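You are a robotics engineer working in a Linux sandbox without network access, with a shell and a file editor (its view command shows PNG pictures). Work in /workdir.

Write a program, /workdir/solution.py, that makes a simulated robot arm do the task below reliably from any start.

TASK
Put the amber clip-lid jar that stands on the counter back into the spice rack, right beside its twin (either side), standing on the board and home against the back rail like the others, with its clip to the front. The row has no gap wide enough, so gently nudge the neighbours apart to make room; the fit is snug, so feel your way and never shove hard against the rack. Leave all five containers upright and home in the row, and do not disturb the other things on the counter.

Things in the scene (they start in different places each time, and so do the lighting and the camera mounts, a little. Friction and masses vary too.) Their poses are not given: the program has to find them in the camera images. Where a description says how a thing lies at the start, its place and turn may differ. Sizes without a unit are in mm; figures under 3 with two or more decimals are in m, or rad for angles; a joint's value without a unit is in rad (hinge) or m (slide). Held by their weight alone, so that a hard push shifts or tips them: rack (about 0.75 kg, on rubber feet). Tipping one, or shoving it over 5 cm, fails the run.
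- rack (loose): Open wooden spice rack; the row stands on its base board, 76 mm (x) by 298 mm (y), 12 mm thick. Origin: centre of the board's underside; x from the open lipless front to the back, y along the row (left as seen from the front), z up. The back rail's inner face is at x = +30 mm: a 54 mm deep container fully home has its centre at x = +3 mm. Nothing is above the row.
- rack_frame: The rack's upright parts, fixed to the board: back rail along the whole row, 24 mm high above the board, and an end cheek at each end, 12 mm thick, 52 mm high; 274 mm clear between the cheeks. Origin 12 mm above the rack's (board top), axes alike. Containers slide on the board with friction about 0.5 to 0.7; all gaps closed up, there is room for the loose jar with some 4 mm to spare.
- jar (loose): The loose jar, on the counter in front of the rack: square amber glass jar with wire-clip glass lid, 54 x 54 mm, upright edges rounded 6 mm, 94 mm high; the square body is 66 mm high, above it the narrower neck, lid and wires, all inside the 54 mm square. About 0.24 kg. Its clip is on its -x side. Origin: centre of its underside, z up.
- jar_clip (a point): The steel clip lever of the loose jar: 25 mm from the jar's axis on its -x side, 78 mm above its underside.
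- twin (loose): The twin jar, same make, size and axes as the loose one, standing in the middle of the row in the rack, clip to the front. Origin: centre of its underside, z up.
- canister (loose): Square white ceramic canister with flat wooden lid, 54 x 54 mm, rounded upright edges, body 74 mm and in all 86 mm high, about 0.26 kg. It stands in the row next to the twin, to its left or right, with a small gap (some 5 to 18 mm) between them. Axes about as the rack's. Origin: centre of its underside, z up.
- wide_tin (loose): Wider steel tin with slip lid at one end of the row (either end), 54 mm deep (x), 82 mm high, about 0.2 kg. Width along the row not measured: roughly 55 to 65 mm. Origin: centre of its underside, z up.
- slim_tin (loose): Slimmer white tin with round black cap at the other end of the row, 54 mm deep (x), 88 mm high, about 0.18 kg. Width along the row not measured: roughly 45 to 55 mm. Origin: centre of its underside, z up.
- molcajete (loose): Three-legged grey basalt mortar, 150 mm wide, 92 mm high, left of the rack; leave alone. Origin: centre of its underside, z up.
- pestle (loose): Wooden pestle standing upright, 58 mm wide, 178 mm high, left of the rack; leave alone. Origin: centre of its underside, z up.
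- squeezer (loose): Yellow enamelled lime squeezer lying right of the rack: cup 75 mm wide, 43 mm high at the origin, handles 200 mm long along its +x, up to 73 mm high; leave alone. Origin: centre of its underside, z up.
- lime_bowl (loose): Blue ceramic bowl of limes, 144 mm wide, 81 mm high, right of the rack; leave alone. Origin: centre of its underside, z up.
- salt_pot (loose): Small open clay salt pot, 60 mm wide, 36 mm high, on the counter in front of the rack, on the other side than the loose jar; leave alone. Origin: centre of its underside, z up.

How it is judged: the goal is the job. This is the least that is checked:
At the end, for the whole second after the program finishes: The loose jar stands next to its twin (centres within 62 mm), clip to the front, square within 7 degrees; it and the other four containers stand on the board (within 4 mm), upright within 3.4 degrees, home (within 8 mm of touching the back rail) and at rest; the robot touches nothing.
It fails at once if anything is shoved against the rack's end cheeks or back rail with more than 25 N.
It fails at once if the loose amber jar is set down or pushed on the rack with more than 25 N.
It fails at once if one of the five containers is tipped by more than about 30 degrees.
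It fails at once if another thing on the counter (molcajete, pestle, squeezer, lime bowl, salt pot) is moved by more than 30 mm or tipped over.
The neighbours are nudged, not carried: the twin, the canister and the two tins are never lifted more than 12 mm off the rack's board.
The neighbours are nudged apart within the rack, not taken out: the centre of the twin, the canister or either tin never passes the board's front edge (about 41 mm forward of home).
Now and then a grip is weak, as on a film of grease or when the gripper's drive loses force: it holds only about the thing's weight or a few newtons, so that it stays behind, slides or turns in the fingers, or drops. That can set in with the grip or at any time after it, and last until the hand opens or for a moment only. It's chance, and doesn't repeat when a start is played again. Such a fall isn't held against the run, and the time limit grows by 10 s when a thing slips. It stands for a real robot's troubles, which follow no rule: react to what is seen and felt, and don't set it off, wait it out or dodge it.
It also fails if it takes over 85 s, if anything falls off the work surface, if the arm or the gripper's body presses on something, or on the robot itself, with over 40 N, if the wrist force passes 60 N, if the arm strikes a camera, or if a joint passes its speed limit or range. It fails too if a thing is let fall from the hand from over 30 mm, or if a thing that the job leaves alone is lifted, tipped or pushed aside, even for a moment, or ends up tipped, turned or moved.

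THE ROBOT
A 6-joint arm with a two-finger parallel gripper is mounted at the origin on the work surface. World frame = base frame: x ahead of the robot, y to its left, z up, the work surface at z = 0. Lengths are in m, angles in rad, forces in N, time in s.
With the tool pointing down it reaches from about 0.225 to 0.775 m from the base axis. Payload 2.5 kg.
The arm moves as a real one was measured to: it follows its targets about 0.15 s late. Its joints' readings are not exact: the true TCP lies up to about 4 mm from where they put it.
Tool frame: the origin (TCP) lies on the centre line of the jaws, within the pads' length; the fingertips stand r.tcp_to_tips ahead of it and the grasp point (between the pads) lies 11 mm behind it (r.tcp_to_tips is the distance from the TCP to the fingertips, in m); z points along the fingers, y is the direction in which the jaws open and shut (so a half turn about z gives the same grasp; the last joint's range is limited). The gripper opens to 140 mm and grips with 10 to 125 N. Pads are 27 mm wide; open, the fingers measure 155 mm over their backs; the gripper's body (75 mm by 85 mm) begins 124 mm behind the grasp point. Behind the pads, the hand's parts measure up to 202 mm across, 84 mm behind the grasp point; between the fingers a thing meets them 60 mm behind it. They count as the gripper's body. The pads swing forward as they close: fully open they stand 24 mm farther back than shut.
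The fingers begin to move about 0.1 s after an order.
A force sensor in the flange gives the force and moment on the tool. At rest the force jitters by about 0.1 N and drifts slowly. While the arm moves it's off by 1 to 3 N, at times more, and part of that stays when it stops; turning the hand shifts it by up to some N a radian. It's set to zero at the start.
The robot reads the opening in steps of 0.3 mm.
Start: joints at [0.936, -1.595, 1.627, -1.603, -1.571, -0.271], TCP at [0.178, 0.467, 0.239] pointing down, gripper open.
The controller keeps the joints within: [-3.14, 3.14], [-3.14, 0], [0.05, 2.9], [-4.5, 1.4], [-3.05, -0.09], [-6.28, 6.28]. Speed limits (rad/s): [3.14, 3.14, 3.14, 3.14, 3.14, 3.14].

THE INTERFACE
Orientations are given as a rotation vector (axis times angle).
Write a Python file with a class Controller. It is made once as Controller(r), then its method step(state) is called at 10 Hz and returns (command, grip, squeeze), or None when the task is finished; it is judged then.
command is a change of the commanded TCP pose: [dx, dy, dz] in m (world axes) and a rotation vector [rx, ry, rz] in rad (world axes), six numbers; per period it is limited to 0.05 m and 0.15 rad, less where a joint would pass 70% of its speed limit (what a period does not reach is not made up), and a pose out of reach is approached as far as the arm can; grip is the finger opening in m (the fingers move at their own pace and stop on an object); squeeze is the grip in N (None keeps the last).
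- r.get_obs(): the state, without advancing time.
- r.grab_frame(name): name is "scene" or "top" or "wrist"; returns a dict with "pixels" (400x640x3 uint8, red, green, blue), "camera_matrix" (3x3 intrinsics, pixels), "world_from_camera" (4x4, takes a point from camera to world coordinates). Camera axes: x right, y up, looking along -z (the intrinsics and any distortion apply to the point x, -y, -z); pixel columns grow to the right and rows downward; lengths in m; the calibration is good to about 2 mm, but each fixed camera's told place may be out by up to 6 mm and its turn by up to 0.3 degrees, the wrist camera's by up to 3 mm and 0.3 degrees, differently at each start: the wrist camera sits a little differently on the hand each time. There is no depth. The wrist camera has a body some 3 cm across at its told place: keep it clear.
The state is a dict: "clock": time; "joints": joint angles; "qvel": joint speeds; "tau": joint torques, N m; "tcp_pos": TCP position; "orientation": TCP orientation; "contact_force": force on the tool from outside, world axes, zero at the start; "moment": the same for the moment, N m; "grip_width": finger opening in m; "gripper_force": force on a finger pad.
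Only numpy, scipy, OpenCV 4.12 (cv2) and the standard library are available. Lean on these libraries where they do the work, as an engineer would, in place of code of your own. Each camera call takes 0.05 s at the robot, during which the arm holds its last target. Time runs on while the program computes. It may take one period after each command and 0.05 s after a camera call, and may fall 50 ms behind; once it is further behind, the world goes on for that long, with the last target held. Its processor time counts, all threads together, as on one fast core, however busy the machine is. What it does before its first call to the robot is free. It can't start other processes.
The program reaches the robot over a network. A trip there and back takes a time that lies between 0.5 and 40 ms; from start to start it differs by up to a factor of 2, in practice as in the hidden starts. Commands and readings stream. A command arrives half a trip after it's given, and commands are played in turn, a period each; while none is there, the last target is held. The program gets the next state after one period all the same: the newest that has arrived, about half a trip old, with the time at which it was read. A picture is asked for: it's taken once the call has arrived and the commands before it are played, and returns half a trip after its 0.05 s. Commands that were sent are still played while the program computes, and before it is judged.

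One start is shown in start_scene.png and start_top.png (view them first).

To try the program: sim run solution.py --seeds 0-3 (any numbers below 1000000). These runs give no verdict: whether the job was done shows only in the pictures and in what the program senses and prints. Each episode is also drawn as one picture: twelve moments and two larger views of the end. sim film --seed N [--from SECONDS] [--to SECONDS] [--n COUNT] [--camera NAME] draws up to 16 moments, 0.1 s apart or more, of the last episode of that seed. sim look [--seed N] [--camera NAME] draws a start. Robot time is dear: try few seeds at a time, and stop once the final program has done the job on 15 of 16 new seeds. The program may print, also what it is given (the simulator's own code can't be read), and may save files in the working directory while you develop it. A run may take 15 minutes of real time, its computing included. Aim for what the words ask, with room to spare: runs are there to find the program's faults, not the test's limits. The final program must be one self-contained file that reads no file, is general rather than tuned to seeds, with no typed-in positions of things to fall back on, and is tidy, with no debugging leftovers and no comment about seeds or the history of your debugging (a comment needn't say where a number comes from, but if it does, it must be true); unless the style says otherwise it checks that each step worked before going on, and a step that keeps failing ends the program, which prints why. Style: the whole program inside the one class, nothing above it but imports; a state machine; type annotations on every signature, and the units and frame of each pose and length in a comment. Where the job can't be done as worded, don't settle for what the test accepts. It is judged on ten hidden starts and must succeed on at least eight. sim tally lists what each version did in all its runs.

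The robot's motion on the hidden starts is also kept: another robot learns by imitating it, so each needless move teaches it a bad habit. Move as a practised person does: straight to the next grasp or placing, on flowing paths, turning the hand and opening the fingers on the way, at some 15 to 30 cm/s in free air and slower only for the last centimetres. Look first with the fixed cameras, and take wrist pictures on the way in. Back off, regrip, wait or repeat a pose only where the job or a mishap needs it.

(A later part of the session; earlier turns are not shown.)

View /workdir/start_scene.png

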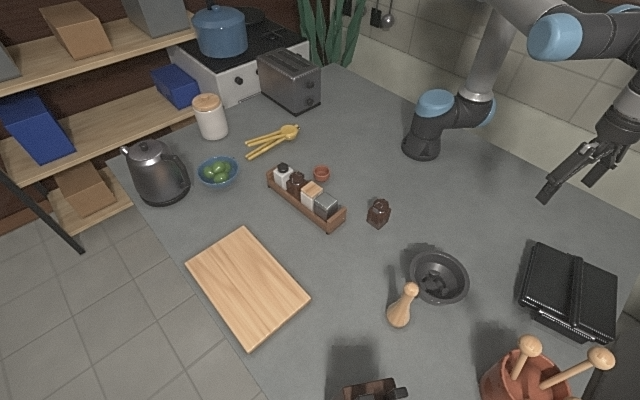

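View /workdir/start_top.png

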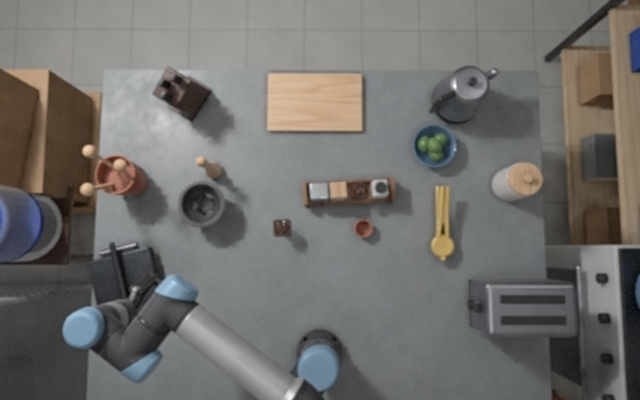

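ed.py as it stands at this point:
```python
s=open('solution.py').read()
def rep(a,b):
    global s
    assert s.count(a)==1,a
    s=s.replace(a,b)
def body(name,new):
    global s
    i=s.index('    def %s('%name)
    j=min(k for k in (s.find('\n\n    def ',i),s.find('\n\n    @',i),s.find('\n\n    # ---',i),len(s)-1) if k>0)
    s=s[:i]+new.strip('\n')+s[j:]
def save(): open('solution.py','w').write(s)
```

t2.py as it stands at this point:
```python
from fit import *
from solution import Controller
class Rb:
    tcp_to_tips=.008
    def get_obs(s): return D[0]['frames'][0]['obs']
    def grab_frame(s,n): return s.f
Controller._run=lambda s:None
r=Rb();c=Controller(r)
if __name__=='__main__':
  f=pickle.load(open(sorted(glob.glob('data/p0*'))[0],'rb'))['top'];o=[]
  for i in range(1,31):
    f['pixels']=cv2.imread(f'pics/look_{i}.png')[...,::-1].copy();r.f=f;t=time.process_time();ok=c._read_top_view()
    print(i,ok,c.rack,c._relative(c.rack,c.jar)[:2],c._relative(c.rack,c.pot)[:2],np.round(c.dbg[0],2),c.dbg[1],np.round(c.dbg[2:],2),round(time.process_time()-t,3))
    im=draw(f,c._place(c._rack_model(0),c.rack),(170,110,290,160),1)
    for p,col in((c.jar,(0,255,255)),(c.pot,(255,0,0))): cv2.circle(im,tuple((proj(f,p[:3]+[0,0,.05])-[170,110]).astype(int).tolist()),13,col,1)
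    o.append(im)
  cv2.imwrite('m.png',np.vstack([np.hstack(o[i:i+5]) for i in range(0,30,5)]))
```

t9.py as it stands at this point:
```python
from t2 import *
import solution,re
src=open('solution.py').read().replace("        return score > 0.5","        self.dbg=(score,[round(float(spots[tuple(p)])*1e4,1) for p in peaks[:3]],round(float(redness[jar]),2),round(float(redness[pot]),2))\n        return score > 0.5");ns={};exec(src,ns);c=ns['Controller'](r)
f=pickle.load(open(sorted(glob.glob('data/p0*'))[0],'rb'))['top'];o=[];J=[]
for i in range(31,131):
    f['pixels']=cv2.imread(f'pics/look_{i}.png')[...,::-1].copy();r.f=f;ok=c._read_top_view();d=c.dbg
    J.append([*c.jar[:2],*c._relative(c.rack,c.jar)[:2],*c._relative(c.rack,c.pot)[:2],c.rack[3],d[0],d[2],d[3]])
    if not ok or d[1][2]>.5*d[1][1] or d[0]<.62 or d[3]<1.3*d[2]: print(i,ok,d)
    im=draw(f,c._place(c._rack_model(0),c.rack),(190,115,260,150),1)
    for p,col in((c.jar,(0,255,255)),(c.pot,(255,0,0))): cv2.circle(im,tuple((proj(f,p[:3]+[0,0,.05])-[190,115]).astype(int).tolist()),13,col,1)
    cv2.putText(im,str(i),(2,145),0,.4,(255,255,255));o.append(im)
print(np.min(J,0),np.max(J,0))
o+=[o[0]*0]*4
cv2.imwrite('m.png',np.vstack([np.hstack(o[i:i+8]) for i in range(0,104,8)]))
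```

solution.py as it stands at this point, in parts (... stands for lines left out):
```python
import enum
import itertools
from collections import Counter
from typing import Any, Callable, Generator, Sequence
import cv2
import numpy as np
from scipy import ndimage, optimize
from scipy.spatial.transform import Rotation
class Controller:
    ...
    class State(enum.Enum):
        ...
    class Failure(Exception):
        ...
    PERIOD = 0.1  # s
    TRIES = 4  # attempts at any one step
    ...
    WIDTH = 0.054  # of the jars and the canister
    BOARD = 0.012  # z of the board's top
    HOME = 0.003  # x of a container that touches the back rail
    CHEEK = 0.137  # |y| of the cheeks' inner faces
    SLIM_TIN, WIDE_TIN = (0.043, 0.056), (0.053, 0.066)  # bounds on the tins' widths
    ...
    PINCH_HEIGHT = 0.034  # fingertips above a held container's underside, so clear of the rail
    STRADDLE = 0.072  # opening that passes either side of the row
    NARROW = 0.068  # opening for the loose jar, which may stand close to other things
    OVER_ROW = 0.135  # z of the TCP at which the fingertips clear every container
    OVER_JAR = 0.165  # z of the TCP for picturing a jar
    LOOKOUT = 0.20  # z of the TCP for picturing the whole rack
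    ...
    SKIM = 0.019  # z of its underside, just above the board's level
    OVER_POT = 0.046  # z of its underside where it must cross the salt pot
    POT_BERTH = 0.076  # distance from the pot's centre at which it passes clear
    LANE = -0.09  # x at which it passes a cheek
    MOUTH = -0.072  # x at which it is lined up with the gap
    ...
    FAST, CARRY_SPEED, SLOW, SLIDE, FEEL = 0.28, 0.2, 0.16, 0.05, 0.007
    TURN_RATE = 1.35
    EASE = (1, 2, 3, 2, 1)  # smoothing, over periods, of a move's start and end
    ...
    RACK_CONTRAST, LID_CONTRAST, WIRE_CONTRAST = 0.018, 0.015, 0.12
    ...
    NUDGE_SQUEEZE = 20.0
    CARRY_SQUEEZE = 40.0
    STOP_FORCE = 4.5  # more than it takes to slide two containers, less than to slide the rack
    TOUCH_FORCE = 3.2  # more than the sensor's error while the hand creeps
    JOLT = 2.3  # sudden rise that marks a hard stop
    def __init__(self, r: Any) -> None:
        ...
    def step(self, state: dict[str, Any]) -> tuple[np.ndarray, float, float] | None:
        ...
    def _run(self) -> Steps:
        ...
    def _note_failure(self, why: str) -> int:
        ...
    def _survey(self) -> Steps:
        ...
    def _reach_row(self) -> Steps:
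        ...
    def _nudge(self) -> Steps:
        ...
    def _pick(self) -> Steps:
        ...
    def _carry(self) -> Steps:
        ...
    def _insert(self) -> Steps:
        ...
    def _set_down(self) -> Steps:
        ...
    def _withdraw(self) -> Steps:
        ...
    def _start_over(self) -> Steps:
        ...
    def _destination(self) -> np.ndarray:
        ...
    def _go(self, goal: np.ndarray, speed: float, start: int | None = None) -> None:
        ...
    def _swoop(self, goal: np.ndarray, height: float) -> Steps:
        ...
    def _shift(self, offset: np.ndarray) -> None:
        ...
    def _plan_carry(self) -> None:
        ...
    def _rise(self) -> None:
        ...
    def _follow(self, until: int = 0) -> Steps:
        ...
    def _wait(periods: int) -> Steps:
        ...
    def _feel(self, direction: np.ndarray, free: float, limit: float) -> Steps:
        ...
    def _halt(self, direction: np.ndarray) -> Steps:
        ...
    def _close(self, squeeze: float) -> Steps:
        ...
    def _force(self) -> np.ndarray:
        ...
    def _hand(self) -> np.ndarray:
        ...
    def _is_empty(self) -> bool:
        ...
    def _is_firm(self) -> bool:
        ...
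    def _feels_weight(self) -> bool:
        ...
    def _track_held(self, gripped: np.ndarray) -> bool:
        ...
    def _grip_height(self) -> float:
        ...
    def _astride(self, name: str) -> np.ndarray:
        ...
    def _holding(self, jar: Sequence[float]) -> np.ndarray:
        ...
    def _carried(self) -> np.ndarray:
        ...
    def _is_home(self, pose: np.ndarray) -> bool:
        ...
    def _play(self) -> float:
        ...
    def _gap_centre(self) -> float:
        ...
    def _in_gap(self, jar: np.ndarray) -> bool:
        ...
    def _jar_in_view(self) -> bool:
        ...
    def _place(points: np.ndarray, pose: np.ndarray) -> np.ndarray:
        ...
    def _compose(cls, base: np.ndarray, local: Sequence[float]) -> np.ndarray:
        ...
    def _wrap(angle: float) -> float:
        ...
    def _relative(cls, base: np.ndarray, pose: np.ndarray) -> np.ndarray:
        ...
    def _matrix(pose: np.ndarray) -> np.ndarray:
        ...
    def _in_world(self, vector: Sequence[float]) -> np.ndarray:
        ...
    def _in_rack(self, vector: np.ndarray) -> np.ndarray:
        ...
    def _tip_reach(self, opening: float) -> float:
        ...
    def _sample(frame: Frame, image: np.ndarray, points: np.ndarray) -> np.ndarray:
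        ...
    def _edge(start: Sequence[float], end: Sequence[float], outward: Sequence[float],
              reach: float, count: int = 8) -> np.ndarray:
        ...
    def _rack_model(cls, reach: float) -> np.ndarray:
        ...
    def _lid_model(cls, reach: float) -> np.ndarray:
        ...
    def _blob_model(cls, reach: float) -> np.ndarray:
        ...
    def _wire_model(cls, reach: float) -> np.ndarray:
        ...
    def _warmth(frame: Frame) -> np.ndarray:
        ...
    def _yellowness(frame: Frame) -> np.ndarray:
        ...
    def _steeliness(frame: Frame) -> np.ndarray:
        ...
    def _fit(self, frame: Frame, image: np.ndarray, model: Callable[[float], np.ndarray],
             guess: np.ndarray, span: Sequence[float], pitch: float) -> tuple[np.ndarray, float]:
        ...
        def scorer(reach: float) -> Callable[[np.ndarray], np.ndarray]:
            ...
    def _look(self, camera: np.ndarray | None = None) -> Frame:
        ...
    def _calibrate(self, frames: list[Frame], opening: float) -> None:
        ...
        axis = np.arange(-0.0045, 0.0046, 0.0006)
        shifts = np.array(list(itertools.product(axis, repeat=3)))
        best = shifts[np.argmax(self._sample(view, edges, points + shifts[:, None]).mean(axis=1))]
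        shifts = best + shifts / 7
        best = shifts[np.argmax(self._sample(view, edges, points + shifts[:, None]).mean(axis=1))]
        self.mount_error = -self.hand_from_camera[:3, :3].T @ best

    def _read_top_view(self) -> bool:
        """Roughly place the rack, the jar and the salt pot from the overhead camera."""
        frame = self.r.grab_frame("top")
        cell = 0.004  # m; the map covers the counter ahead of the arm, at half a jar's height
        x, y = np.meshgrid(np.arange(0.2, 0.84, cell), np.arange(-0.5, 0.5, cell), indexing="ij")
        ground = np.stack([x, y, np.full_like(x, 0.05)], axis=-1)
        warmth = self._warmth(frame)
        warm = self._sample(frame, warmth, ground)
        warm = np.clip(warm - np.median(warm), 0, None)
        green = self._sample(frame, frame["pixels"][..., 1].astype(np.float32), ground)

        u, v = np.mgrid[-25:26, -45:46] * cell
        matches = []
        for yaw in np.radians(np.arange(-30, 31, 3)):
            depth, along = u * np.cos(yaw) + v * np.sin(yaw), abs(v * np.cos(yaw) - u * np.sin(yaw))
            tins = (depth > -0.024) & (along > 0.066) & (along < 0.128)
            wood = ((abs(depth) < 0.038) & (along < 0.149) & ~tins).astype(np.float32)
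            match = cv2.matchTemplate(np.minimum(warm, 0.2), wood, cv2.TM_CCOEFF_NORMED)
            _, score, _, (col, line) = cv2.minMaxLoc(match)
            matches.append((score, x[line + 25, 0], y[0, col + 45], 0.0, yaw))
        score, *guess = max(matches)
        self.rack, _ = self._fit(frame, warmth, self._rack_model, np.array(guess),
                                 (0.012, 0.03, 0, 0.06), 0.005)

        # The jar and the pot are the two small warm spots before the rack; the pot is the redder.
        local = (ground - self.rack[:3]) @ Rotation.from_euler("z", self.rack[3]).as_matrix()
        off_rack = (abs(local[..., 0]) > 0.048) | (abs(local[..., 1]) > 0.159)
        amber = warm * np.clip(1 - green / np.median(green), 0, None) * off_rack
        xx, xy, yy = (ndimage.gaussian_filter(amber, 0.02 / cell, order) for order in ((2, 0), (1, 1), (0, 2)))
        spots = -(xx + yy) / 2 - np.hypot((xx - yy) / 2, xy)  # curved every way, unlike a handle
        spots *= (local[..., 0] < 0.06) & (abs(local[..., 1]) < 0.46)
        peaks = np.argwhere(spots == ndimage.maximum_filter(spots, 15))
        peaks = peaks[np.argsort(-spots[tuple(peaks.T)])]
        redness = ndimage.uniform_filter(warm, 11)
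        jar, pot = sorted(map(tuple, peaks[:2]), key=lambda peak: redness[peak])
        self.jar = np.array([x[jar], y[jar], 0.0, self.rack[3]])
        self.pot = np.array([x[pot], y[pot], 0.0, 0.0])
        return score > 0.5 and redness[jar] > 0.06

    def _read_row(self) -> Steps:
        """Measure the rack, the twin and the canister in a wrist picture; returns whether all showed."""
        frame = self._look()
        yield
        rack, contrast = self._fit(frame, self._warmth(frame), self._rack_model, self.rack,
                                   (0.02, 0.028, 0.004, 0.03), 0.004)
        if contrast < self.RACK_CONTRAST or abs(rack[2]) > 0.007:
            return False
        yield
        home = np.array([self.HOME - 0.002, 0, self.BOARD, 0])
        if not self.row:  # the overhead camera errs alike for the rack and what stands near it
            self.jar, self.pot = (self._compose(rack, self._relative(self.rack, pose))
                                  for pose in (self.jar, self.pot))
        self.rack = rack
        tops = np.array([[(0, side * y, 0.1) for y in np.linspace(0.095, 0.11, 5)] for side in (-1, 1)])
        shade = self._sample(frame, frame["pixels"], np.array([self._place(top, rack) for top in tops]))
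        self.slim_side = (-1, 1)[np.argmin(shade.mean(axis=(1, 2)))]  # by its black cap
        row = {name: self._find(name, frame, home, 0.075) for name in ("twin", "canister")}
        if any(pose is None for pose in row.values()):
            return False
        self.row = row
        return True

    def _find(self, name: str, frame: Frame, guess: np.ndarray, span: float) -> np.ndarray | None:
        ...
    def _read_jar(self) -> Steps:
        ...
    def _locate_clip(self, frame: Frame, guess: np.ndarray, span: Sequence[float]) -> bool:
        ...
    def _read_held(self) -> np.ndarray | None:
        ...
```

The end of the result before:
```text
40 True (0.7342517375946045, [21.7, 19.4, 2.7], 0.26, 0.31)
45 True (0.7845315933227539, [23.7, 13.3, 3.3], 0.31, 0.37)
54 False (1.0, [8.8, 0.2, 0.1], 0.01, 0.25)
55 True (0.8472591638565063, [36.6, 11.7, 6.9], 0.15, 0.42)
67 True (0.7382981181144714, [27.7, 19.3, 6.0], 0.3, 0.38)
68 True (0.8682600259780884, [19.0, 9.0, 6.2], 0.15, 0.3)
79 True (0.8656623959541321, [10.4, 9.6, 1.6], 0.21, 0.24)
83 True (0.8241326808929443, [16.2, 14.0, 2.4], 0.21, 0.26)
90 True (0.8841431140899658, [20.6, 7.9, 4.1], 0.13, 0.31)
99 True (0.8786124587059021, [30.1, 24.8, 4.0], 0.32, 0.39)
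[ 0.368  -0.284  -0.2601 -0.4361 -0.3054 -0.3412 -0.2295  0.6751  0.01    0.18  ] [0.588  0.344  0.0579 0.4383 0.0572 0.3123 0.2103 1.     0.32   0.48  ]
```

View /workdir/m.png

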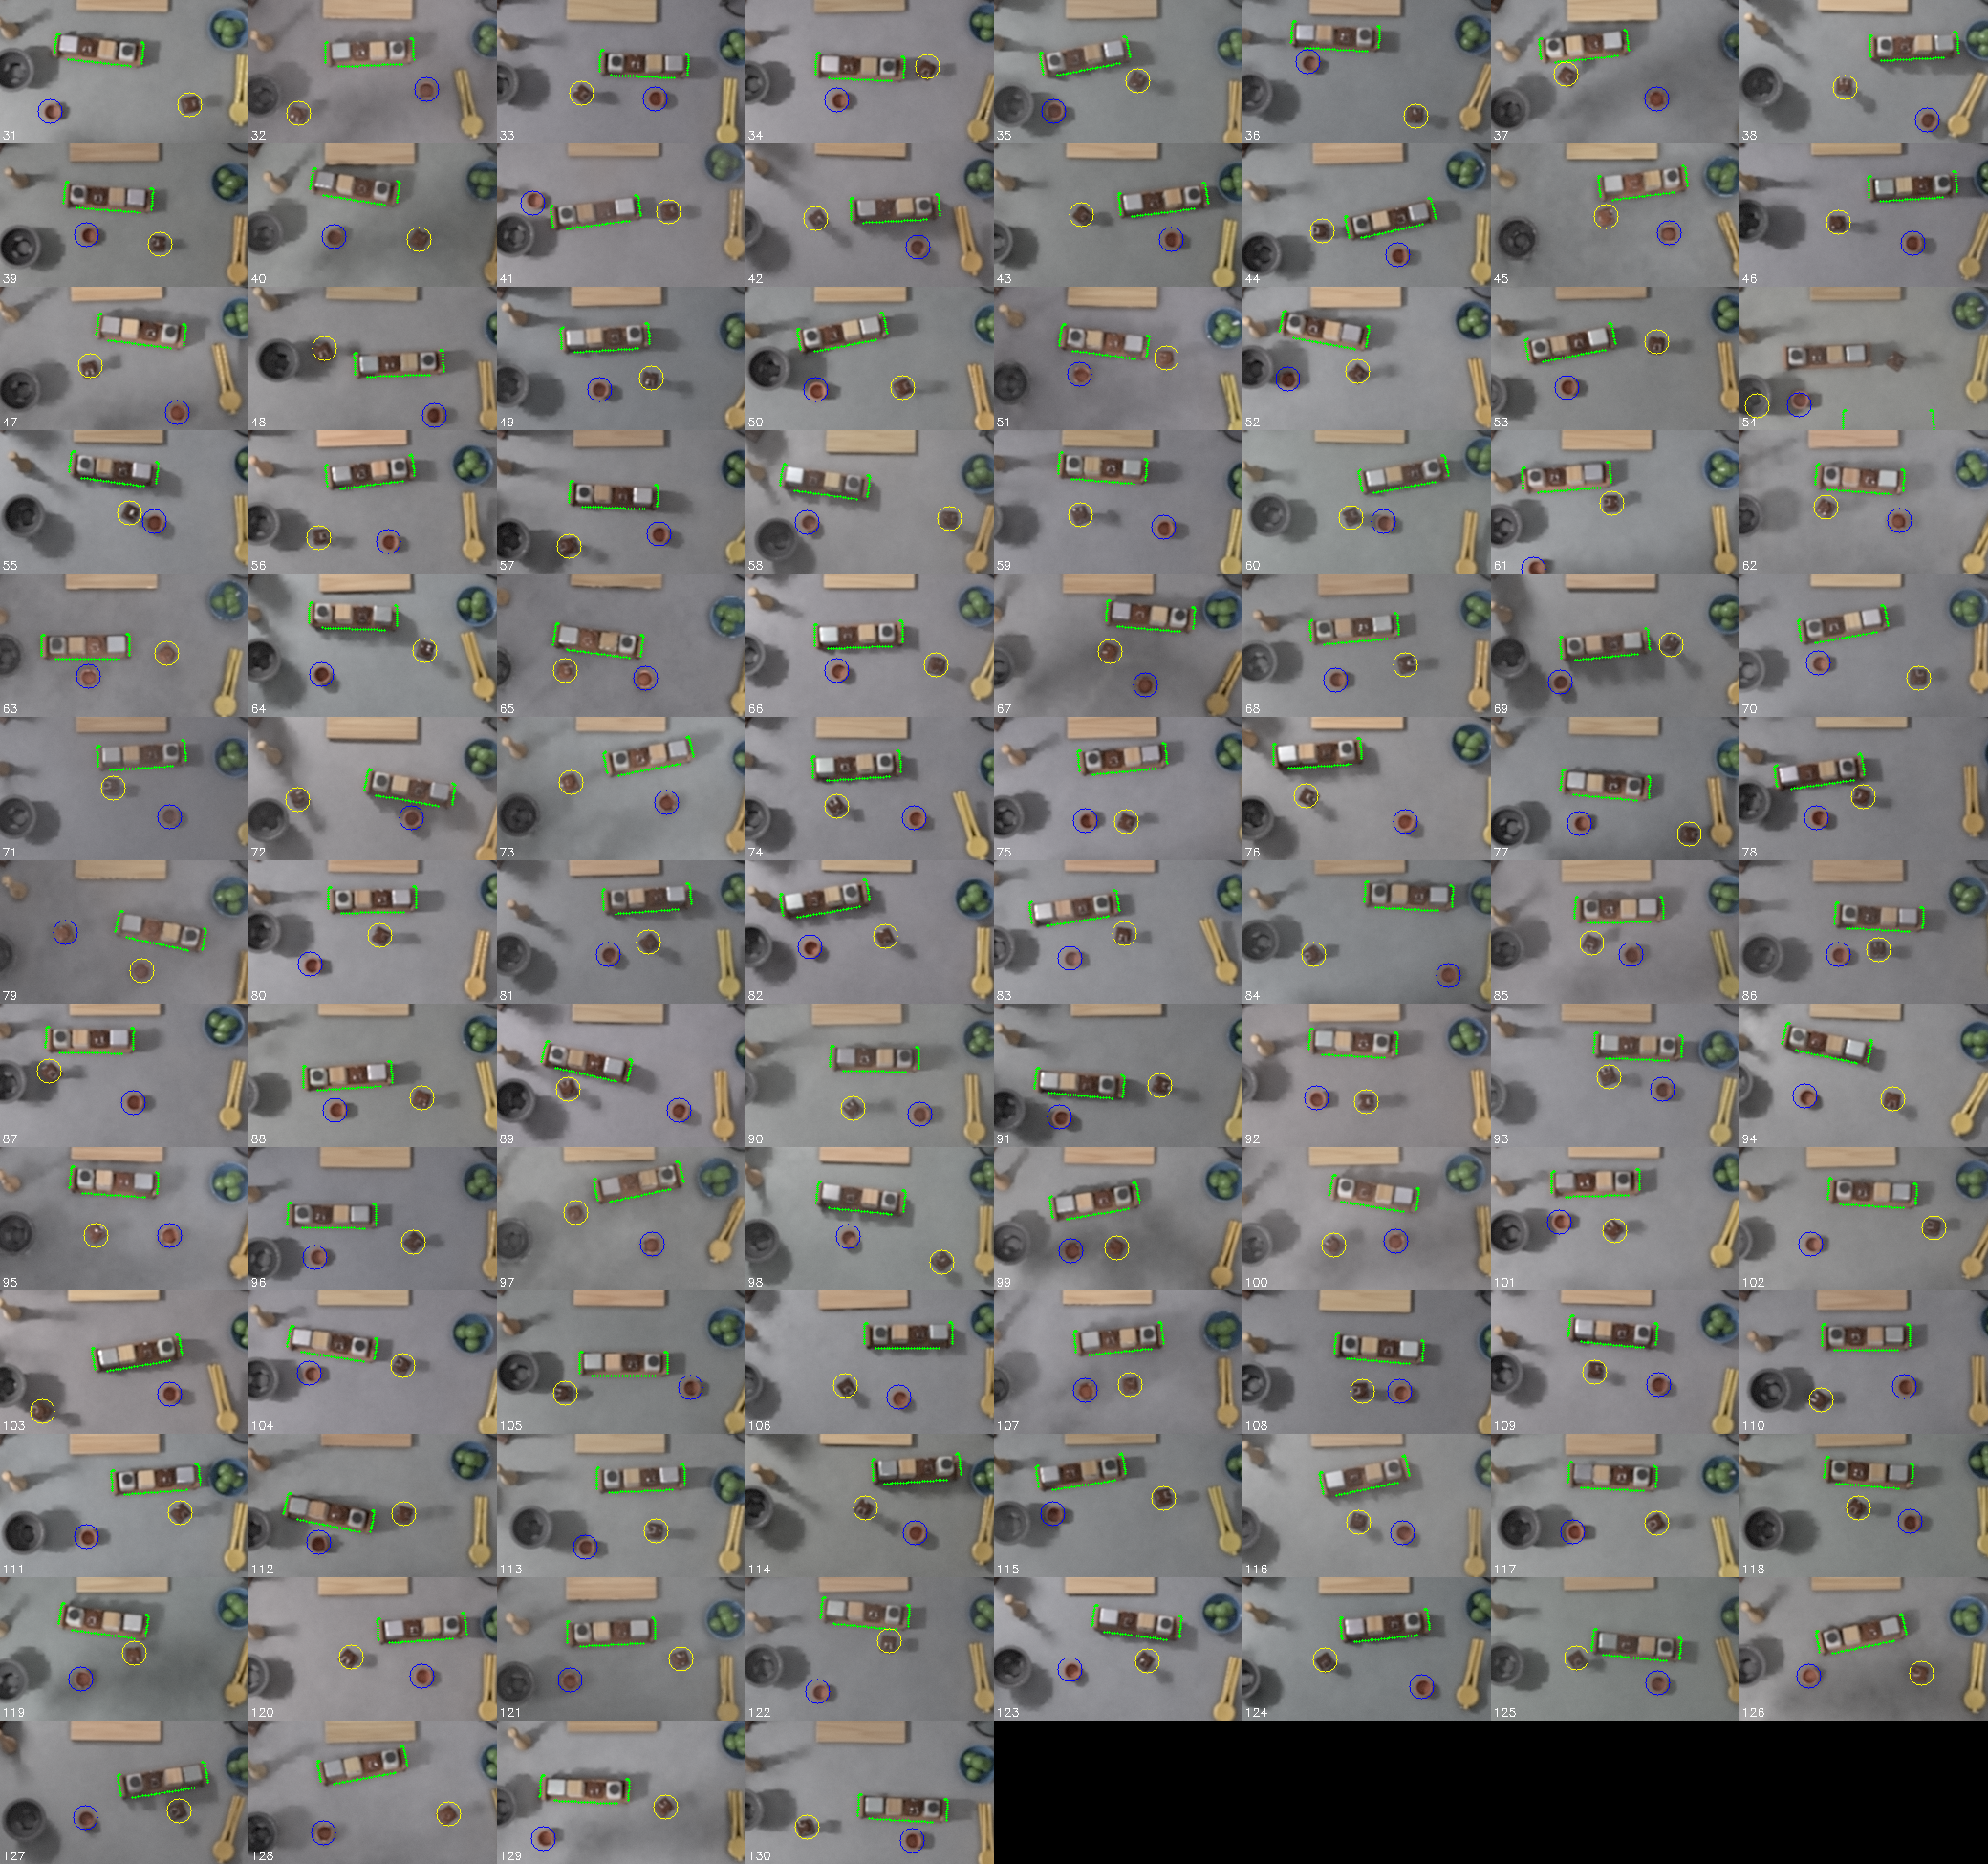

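```bash
cd /workdir; python3 - <<'E'
from ed import *
rep("        warm = np.clip(warm - np.median(warm), 0, None)\n","        warm -= np.median(warm)\n")
rep("cv2.matchTemplate(np.minimum(warm, 0.2), wood","cv2.matchTemplate(np.clip(warm, -0.03, 0.2), wood")
rep("amber = warm * np","amber = np.maximum(warm, 0) * np")
rep("(local[..., 0] < 0.06) & (abs(local[..., 1]) < 0.46)","(x < self.rack[0] + 0.09) & (abs(local[..., 1]) < 0.48)")
save()
E
cat > t9.py <<'E'
from t2 import *
src=open('solution.py').read().replace("        return score > 0.5","        self.dbg=(score,[round(float(spots[tuple(p)])*1e4,1) for p in peaks[:3]],round(float(redness[jar]),2),round(float(redness[pot]),2))\n        return score > 0.5");ns={};exec(src,ns);c=ns['Controller'](r)
f=pickle.load(open(sorted(glob.glob('data/p0*'))[0],'rb'))['top'];A=[];P=[]
for i in range(1,131):
    f['pixels']=cv2.imread(f'pics/look_{i}.png')[...,::-1].copy();r.f=f;ok=c._read_top_view();d=c.dbg
    if not ok or d[1][2]>.5*d[1][1] or d[0]<.62: print(i,ok,d)
    J=[c.jar,c.pot] if i!=79 else [c.pot,c.jar];ft=[];P.append([*J[0][:2],*J[1][:2]])
    g=np.log(f['pixels'].astype(np.float32)+8);g-=np.median(g[100:300,150:500].reshape(-1,3),0)
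    for p in J:
        a=np.arange(32)*np.pi/16;rs=np.array([.004,.01,.016,.022,.027])
        S=c._sample(f,g,p[:3]+np.stack([np.outer(rs,np.cos(a)),np.outer(rs,np.sin(a)),np.full((5,32),.05)],-1)).mean(1)
        rg=S[:,0]-S[:,1];gb=S[:,1]-S[:,2]
        ft.append([rg.mean(),rg[3:].mean(),gb.mean()/rg.mean(),S[3:,0].mean(),S[3:,0].mean()-S[:2,0].mean(),S[3:,0].mean()+rg[3:].mean(),rg.mean()-gb.mean(),rg.mean()-gb.mean()*1.5])
    A.append(np.subtract(ft[1],ft[0]))
    rel=c._relative(c.rack,J[0])
    if abs(rel[1])<.19 and rel[0]>-.098 or np.linalg.norm(c.jar-c.pot)<.11 : print('close',i,rel[:2],np.linalg.norm((c.jar-c.pot)[:2]))
A=np.array(A);print(A.mean(0),A.std(0),A.min(0),A.max(0),A[78],A[53],sep='\n');print(np.min(P,0),np.max(P,0))
E
OMP_NUM_THREADS=1 python3 t9.py
```

```text
15 True (0.8610409498214722, [21.2, 7.4, 3.9], 0.12, 0.35)
19 True (0.8050289154052734, [25.4, 10.0, 5.9], 0.16, 0.38)
21 True (0.8463451266288757, [27.3, 9.3, 5.5], 0.14, 0.37)
24 True (0.790234386920929, [28.3, 9.5, 5.2], 0.16, 0.38)
close 37 [-0.0936  0.0688] 0.31924911902775893
49 True (0.8638839721679688, [28.7, 10.8, 5.5], 0.16, 0.39)
53 True (0.875710666179657, [33.3, 15.6, 9.9], 0.22, 0.43)
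55 True (0.846934974193573, [36.6, 11.7, 6.9], 0.15, 0.42)
68 True (0.8678276538848877, [19.0, 9.0, 6.2], 0.15, 0.3)
71 True (0.712692141532898, [8.7, 4.3, 3.4], 0.1, 0.18)
90 True (0.8838297128677368, [20.6, 7.9, 4.1], 0.13, 0.31)
close 122 [-0.0887 -0.091 ] 0.29526936854336944
[ 0.1607  0.1122 -0.0408  0.265   0.1671  0.3772  0.1112  0.0865]
[0.0503 0.0371 0.0692 0.1265 0.1259 0.1345 0.0299 0.0278]
[-0.0356 -0.0248 -0.2752 -0.0668 -0.1931 -0.0432  0.0386  0.0219]
[0.2606 0.2077 0.112  0.573  0.4799 0.6408 0.1757 0.164 ]
[-0.0356 -0.0248 -0.2715 -0.0184 -0.0156 -0.0432  0.0386  0.0757]
[ 0.1934  0.163  -0.0777  0.2853  0.1232  0.4482  0.1606  0.1443]
[ 0.368 -0.284  0.308 -0.288] [0.588 0.26  0.588 0.292]
```

```bash
cd /workdir; python3 - <<'E'
import re
s=open('solution.py').read()
i=s.index('    def _read_top_view');j=s.index('    def _read_row')
s=s[:i]+'''    def _read_top_view(self) -> bool:
        """Roughly place the rack, the jar and the salt pot from overhead; returns whether they showed."""
        frame = self.r.grab_frame("top")
        cell = 0.004  # m; the map covers the counter ahead of the arm, at half a jar's height
        x, y = np.meshgrid(np.arange(0.2, 0.84, cell), np.arange(-0.5, 0.5, cell), indexing="ij")
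        ground = np.stack([x, y, np.full_like(x, 0.05)], axis=-1)
        colour = np.log(self._sample(frame, frame["pixels"].astype(np.float32), ground) + 8)
        red, green, blue = np.moveaxis(colour - np.median(colour, axis=(0, 1)), -1, 0)  # against the counter

        u, v = np.mgrid[-25:26, -45:46] * cell
        matches = []
        for yaw in np.radians(np.arange(-30, 31, 3)):
            depth, along = u * np.cos(yaw) + v * np.sin(yaw), abs(v * np.cos(yaw) - u * np.sin(yaw))
            tins = (depth > -0.024) & (along > 0.066) & (along < 0.128)
            wood = ((abs(depth) < 0.038) & (along < 0.149) & ~tins).astype(np.float32)
            match = cv2.matchTemplate(np.clip(red - green, -0.03, 0.2), wood, cv2.TM_CCOEFF_NORMED)
            _, score, _, (col, line) = cv2.minMaxLoc(match)
            matches.append((score, x[line + 25, 0], y[0, col + 45], 0.0, yaw))
        score, *guess = max(matches)
        self.rack, _ = self._fit(frame, self._warmth(frame), self._rack_model, np.array(guess),
                                 (0.012, 0.03, 0, 0.06), 0.005)

        # The jar and the pot are the two dark, reddish spots before the rack; the pot is the less yellow.
        local = self._in_rack(ground - self.rack[:3])
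        off_rack = (abs(local[..., 0]) > 0.048) | (abs(local[..., 1]) > 0.159)
        brown = np.maximum(red - green - KA * (green - blue), 0) * np.clip(KB - green, 0, KC) * off_rack
        xx, xy, yy = (ndimage.gaussian_filter(brown, 0.02 / cell, order) for order in ((2, 0), (1, 1), (0, 2)))
        spots = -(xx + yy) / 2 - np.hypot((xx - yy) / 2, xy)  # curved every way, unlike a handle
        spots *= x < self.rack[0] + 0.09
        peaks = np.argwhere(spots == ndimage.maximum_filter(spots, 15))
        peaks = peaks[np.argsort(-spots[tuple(peaks.T)])]
        hue = ndimage.uniform_filter(red - green - 1.2 * (green - blue), 11)
        jar, pot = sorted(map(tuple, peaks[:2]), key=lambda peak: hue[peak])
        self.jar = np.array([x[jar], y[jar], 0.0, self.rack[3]])
        self.pot = np.array([x[pot], y[pot], 0.0, 0.0])
        return score > 0.5 and min(brown[jar], brown[pot]) >= 0

'''+s[j:]
open('solution.py','w').write(s)
E
cat > t9.py <<'E'
from t2 import *
src=open('solution.py').read().replace("        return score > 0.5","        self.dbg=(score,*[spots[tuple(p)]*1e4 for p in peaks[:3]],hue[pot]-hue[jar],x[tuple(peaks[2])],y[tuple(peaks[2])])\n        return score > 0.5");ns={};exec(src,ns);c=ns['Controller'](r)
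f=pickle.load(open(sorted(glob.glob('data/p0*'))[0],'rb'))['top'];I=[cv2.imread(f'pics/look_{i}.png')[...,::-1].copy() for i in range(1,131)];P0=None
for K in[(0,0,.7),(.4,0,.7),(.4,.2,.7),(.7,.2,.7),(.4,.3,9)]:
    ns.update(KA=K[0],KB=K[1],KC=K[2]);A=[];P=[]
    for im in I: f['pixels']=im;r.f=f;c._read_top_view();A.append(c.dbg);P.append(c.jar[:2])
    A=np.array(A);P=np.array(P);q=A[:,3]/A[:,2];P0=P if P0 is None else P0
    print(K,np.sort(q)[-4:],A[np.argsort(q)[-3:],5:].ravel(),'min2nd',A[:,2].min().round(1),'hue',A[:,4].min().round(3),np.abs(P-P0).max().round(3),P[78],P[53])
E
OMP_NUM_THREADS=1 python3 t9.py
```

```text
(0, 0, 0.7) [0.6403 0.6431 0.6625 0.7789] [0.664 0.328 0.644 0.352 0.6   0.4  ] min2nd 4.7 hue 0.036 0.0 [0.532 0.184] [ 0.524 -0.124]
(0.4, 0, 0.7) [0.4251 0.4544 0.484  0.5201] [0.644 0.348 0.612 0.312 0.6   0.4  ] min2nd 4.1 hue 0.038 0.004 [0.532 0.184] [ 0.524 -0.124]
(0.4, 0.2, 0.7) [0.5379 0.5424 0.5476 0.6042] [0.644 0.408 0.604 0.4   0.612 0.312] min2nd 6.2 hue 0.035 0.004 [0.532 0.184] [ 0.524 -0.12 ]
(0.7, 0.2, 0.7) [0.3156 0.3211 0.37   0.4117] [0.668 0.328 0.632 0.368 0.612 0.312] min2nd 5.4 hue 0.035 0.004 [0.532 0.184] [ 0.524 -0.124]
(0.4, 0.3, 9) [0.4263 0.4827 0.5356 0.5522] [0.632 0.372 0.612 0.312 0.604 0.4  ] min2nd 7.2 hue 0.038 0.004 [0.532 0.184] [ 0.524 -0.124]
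```

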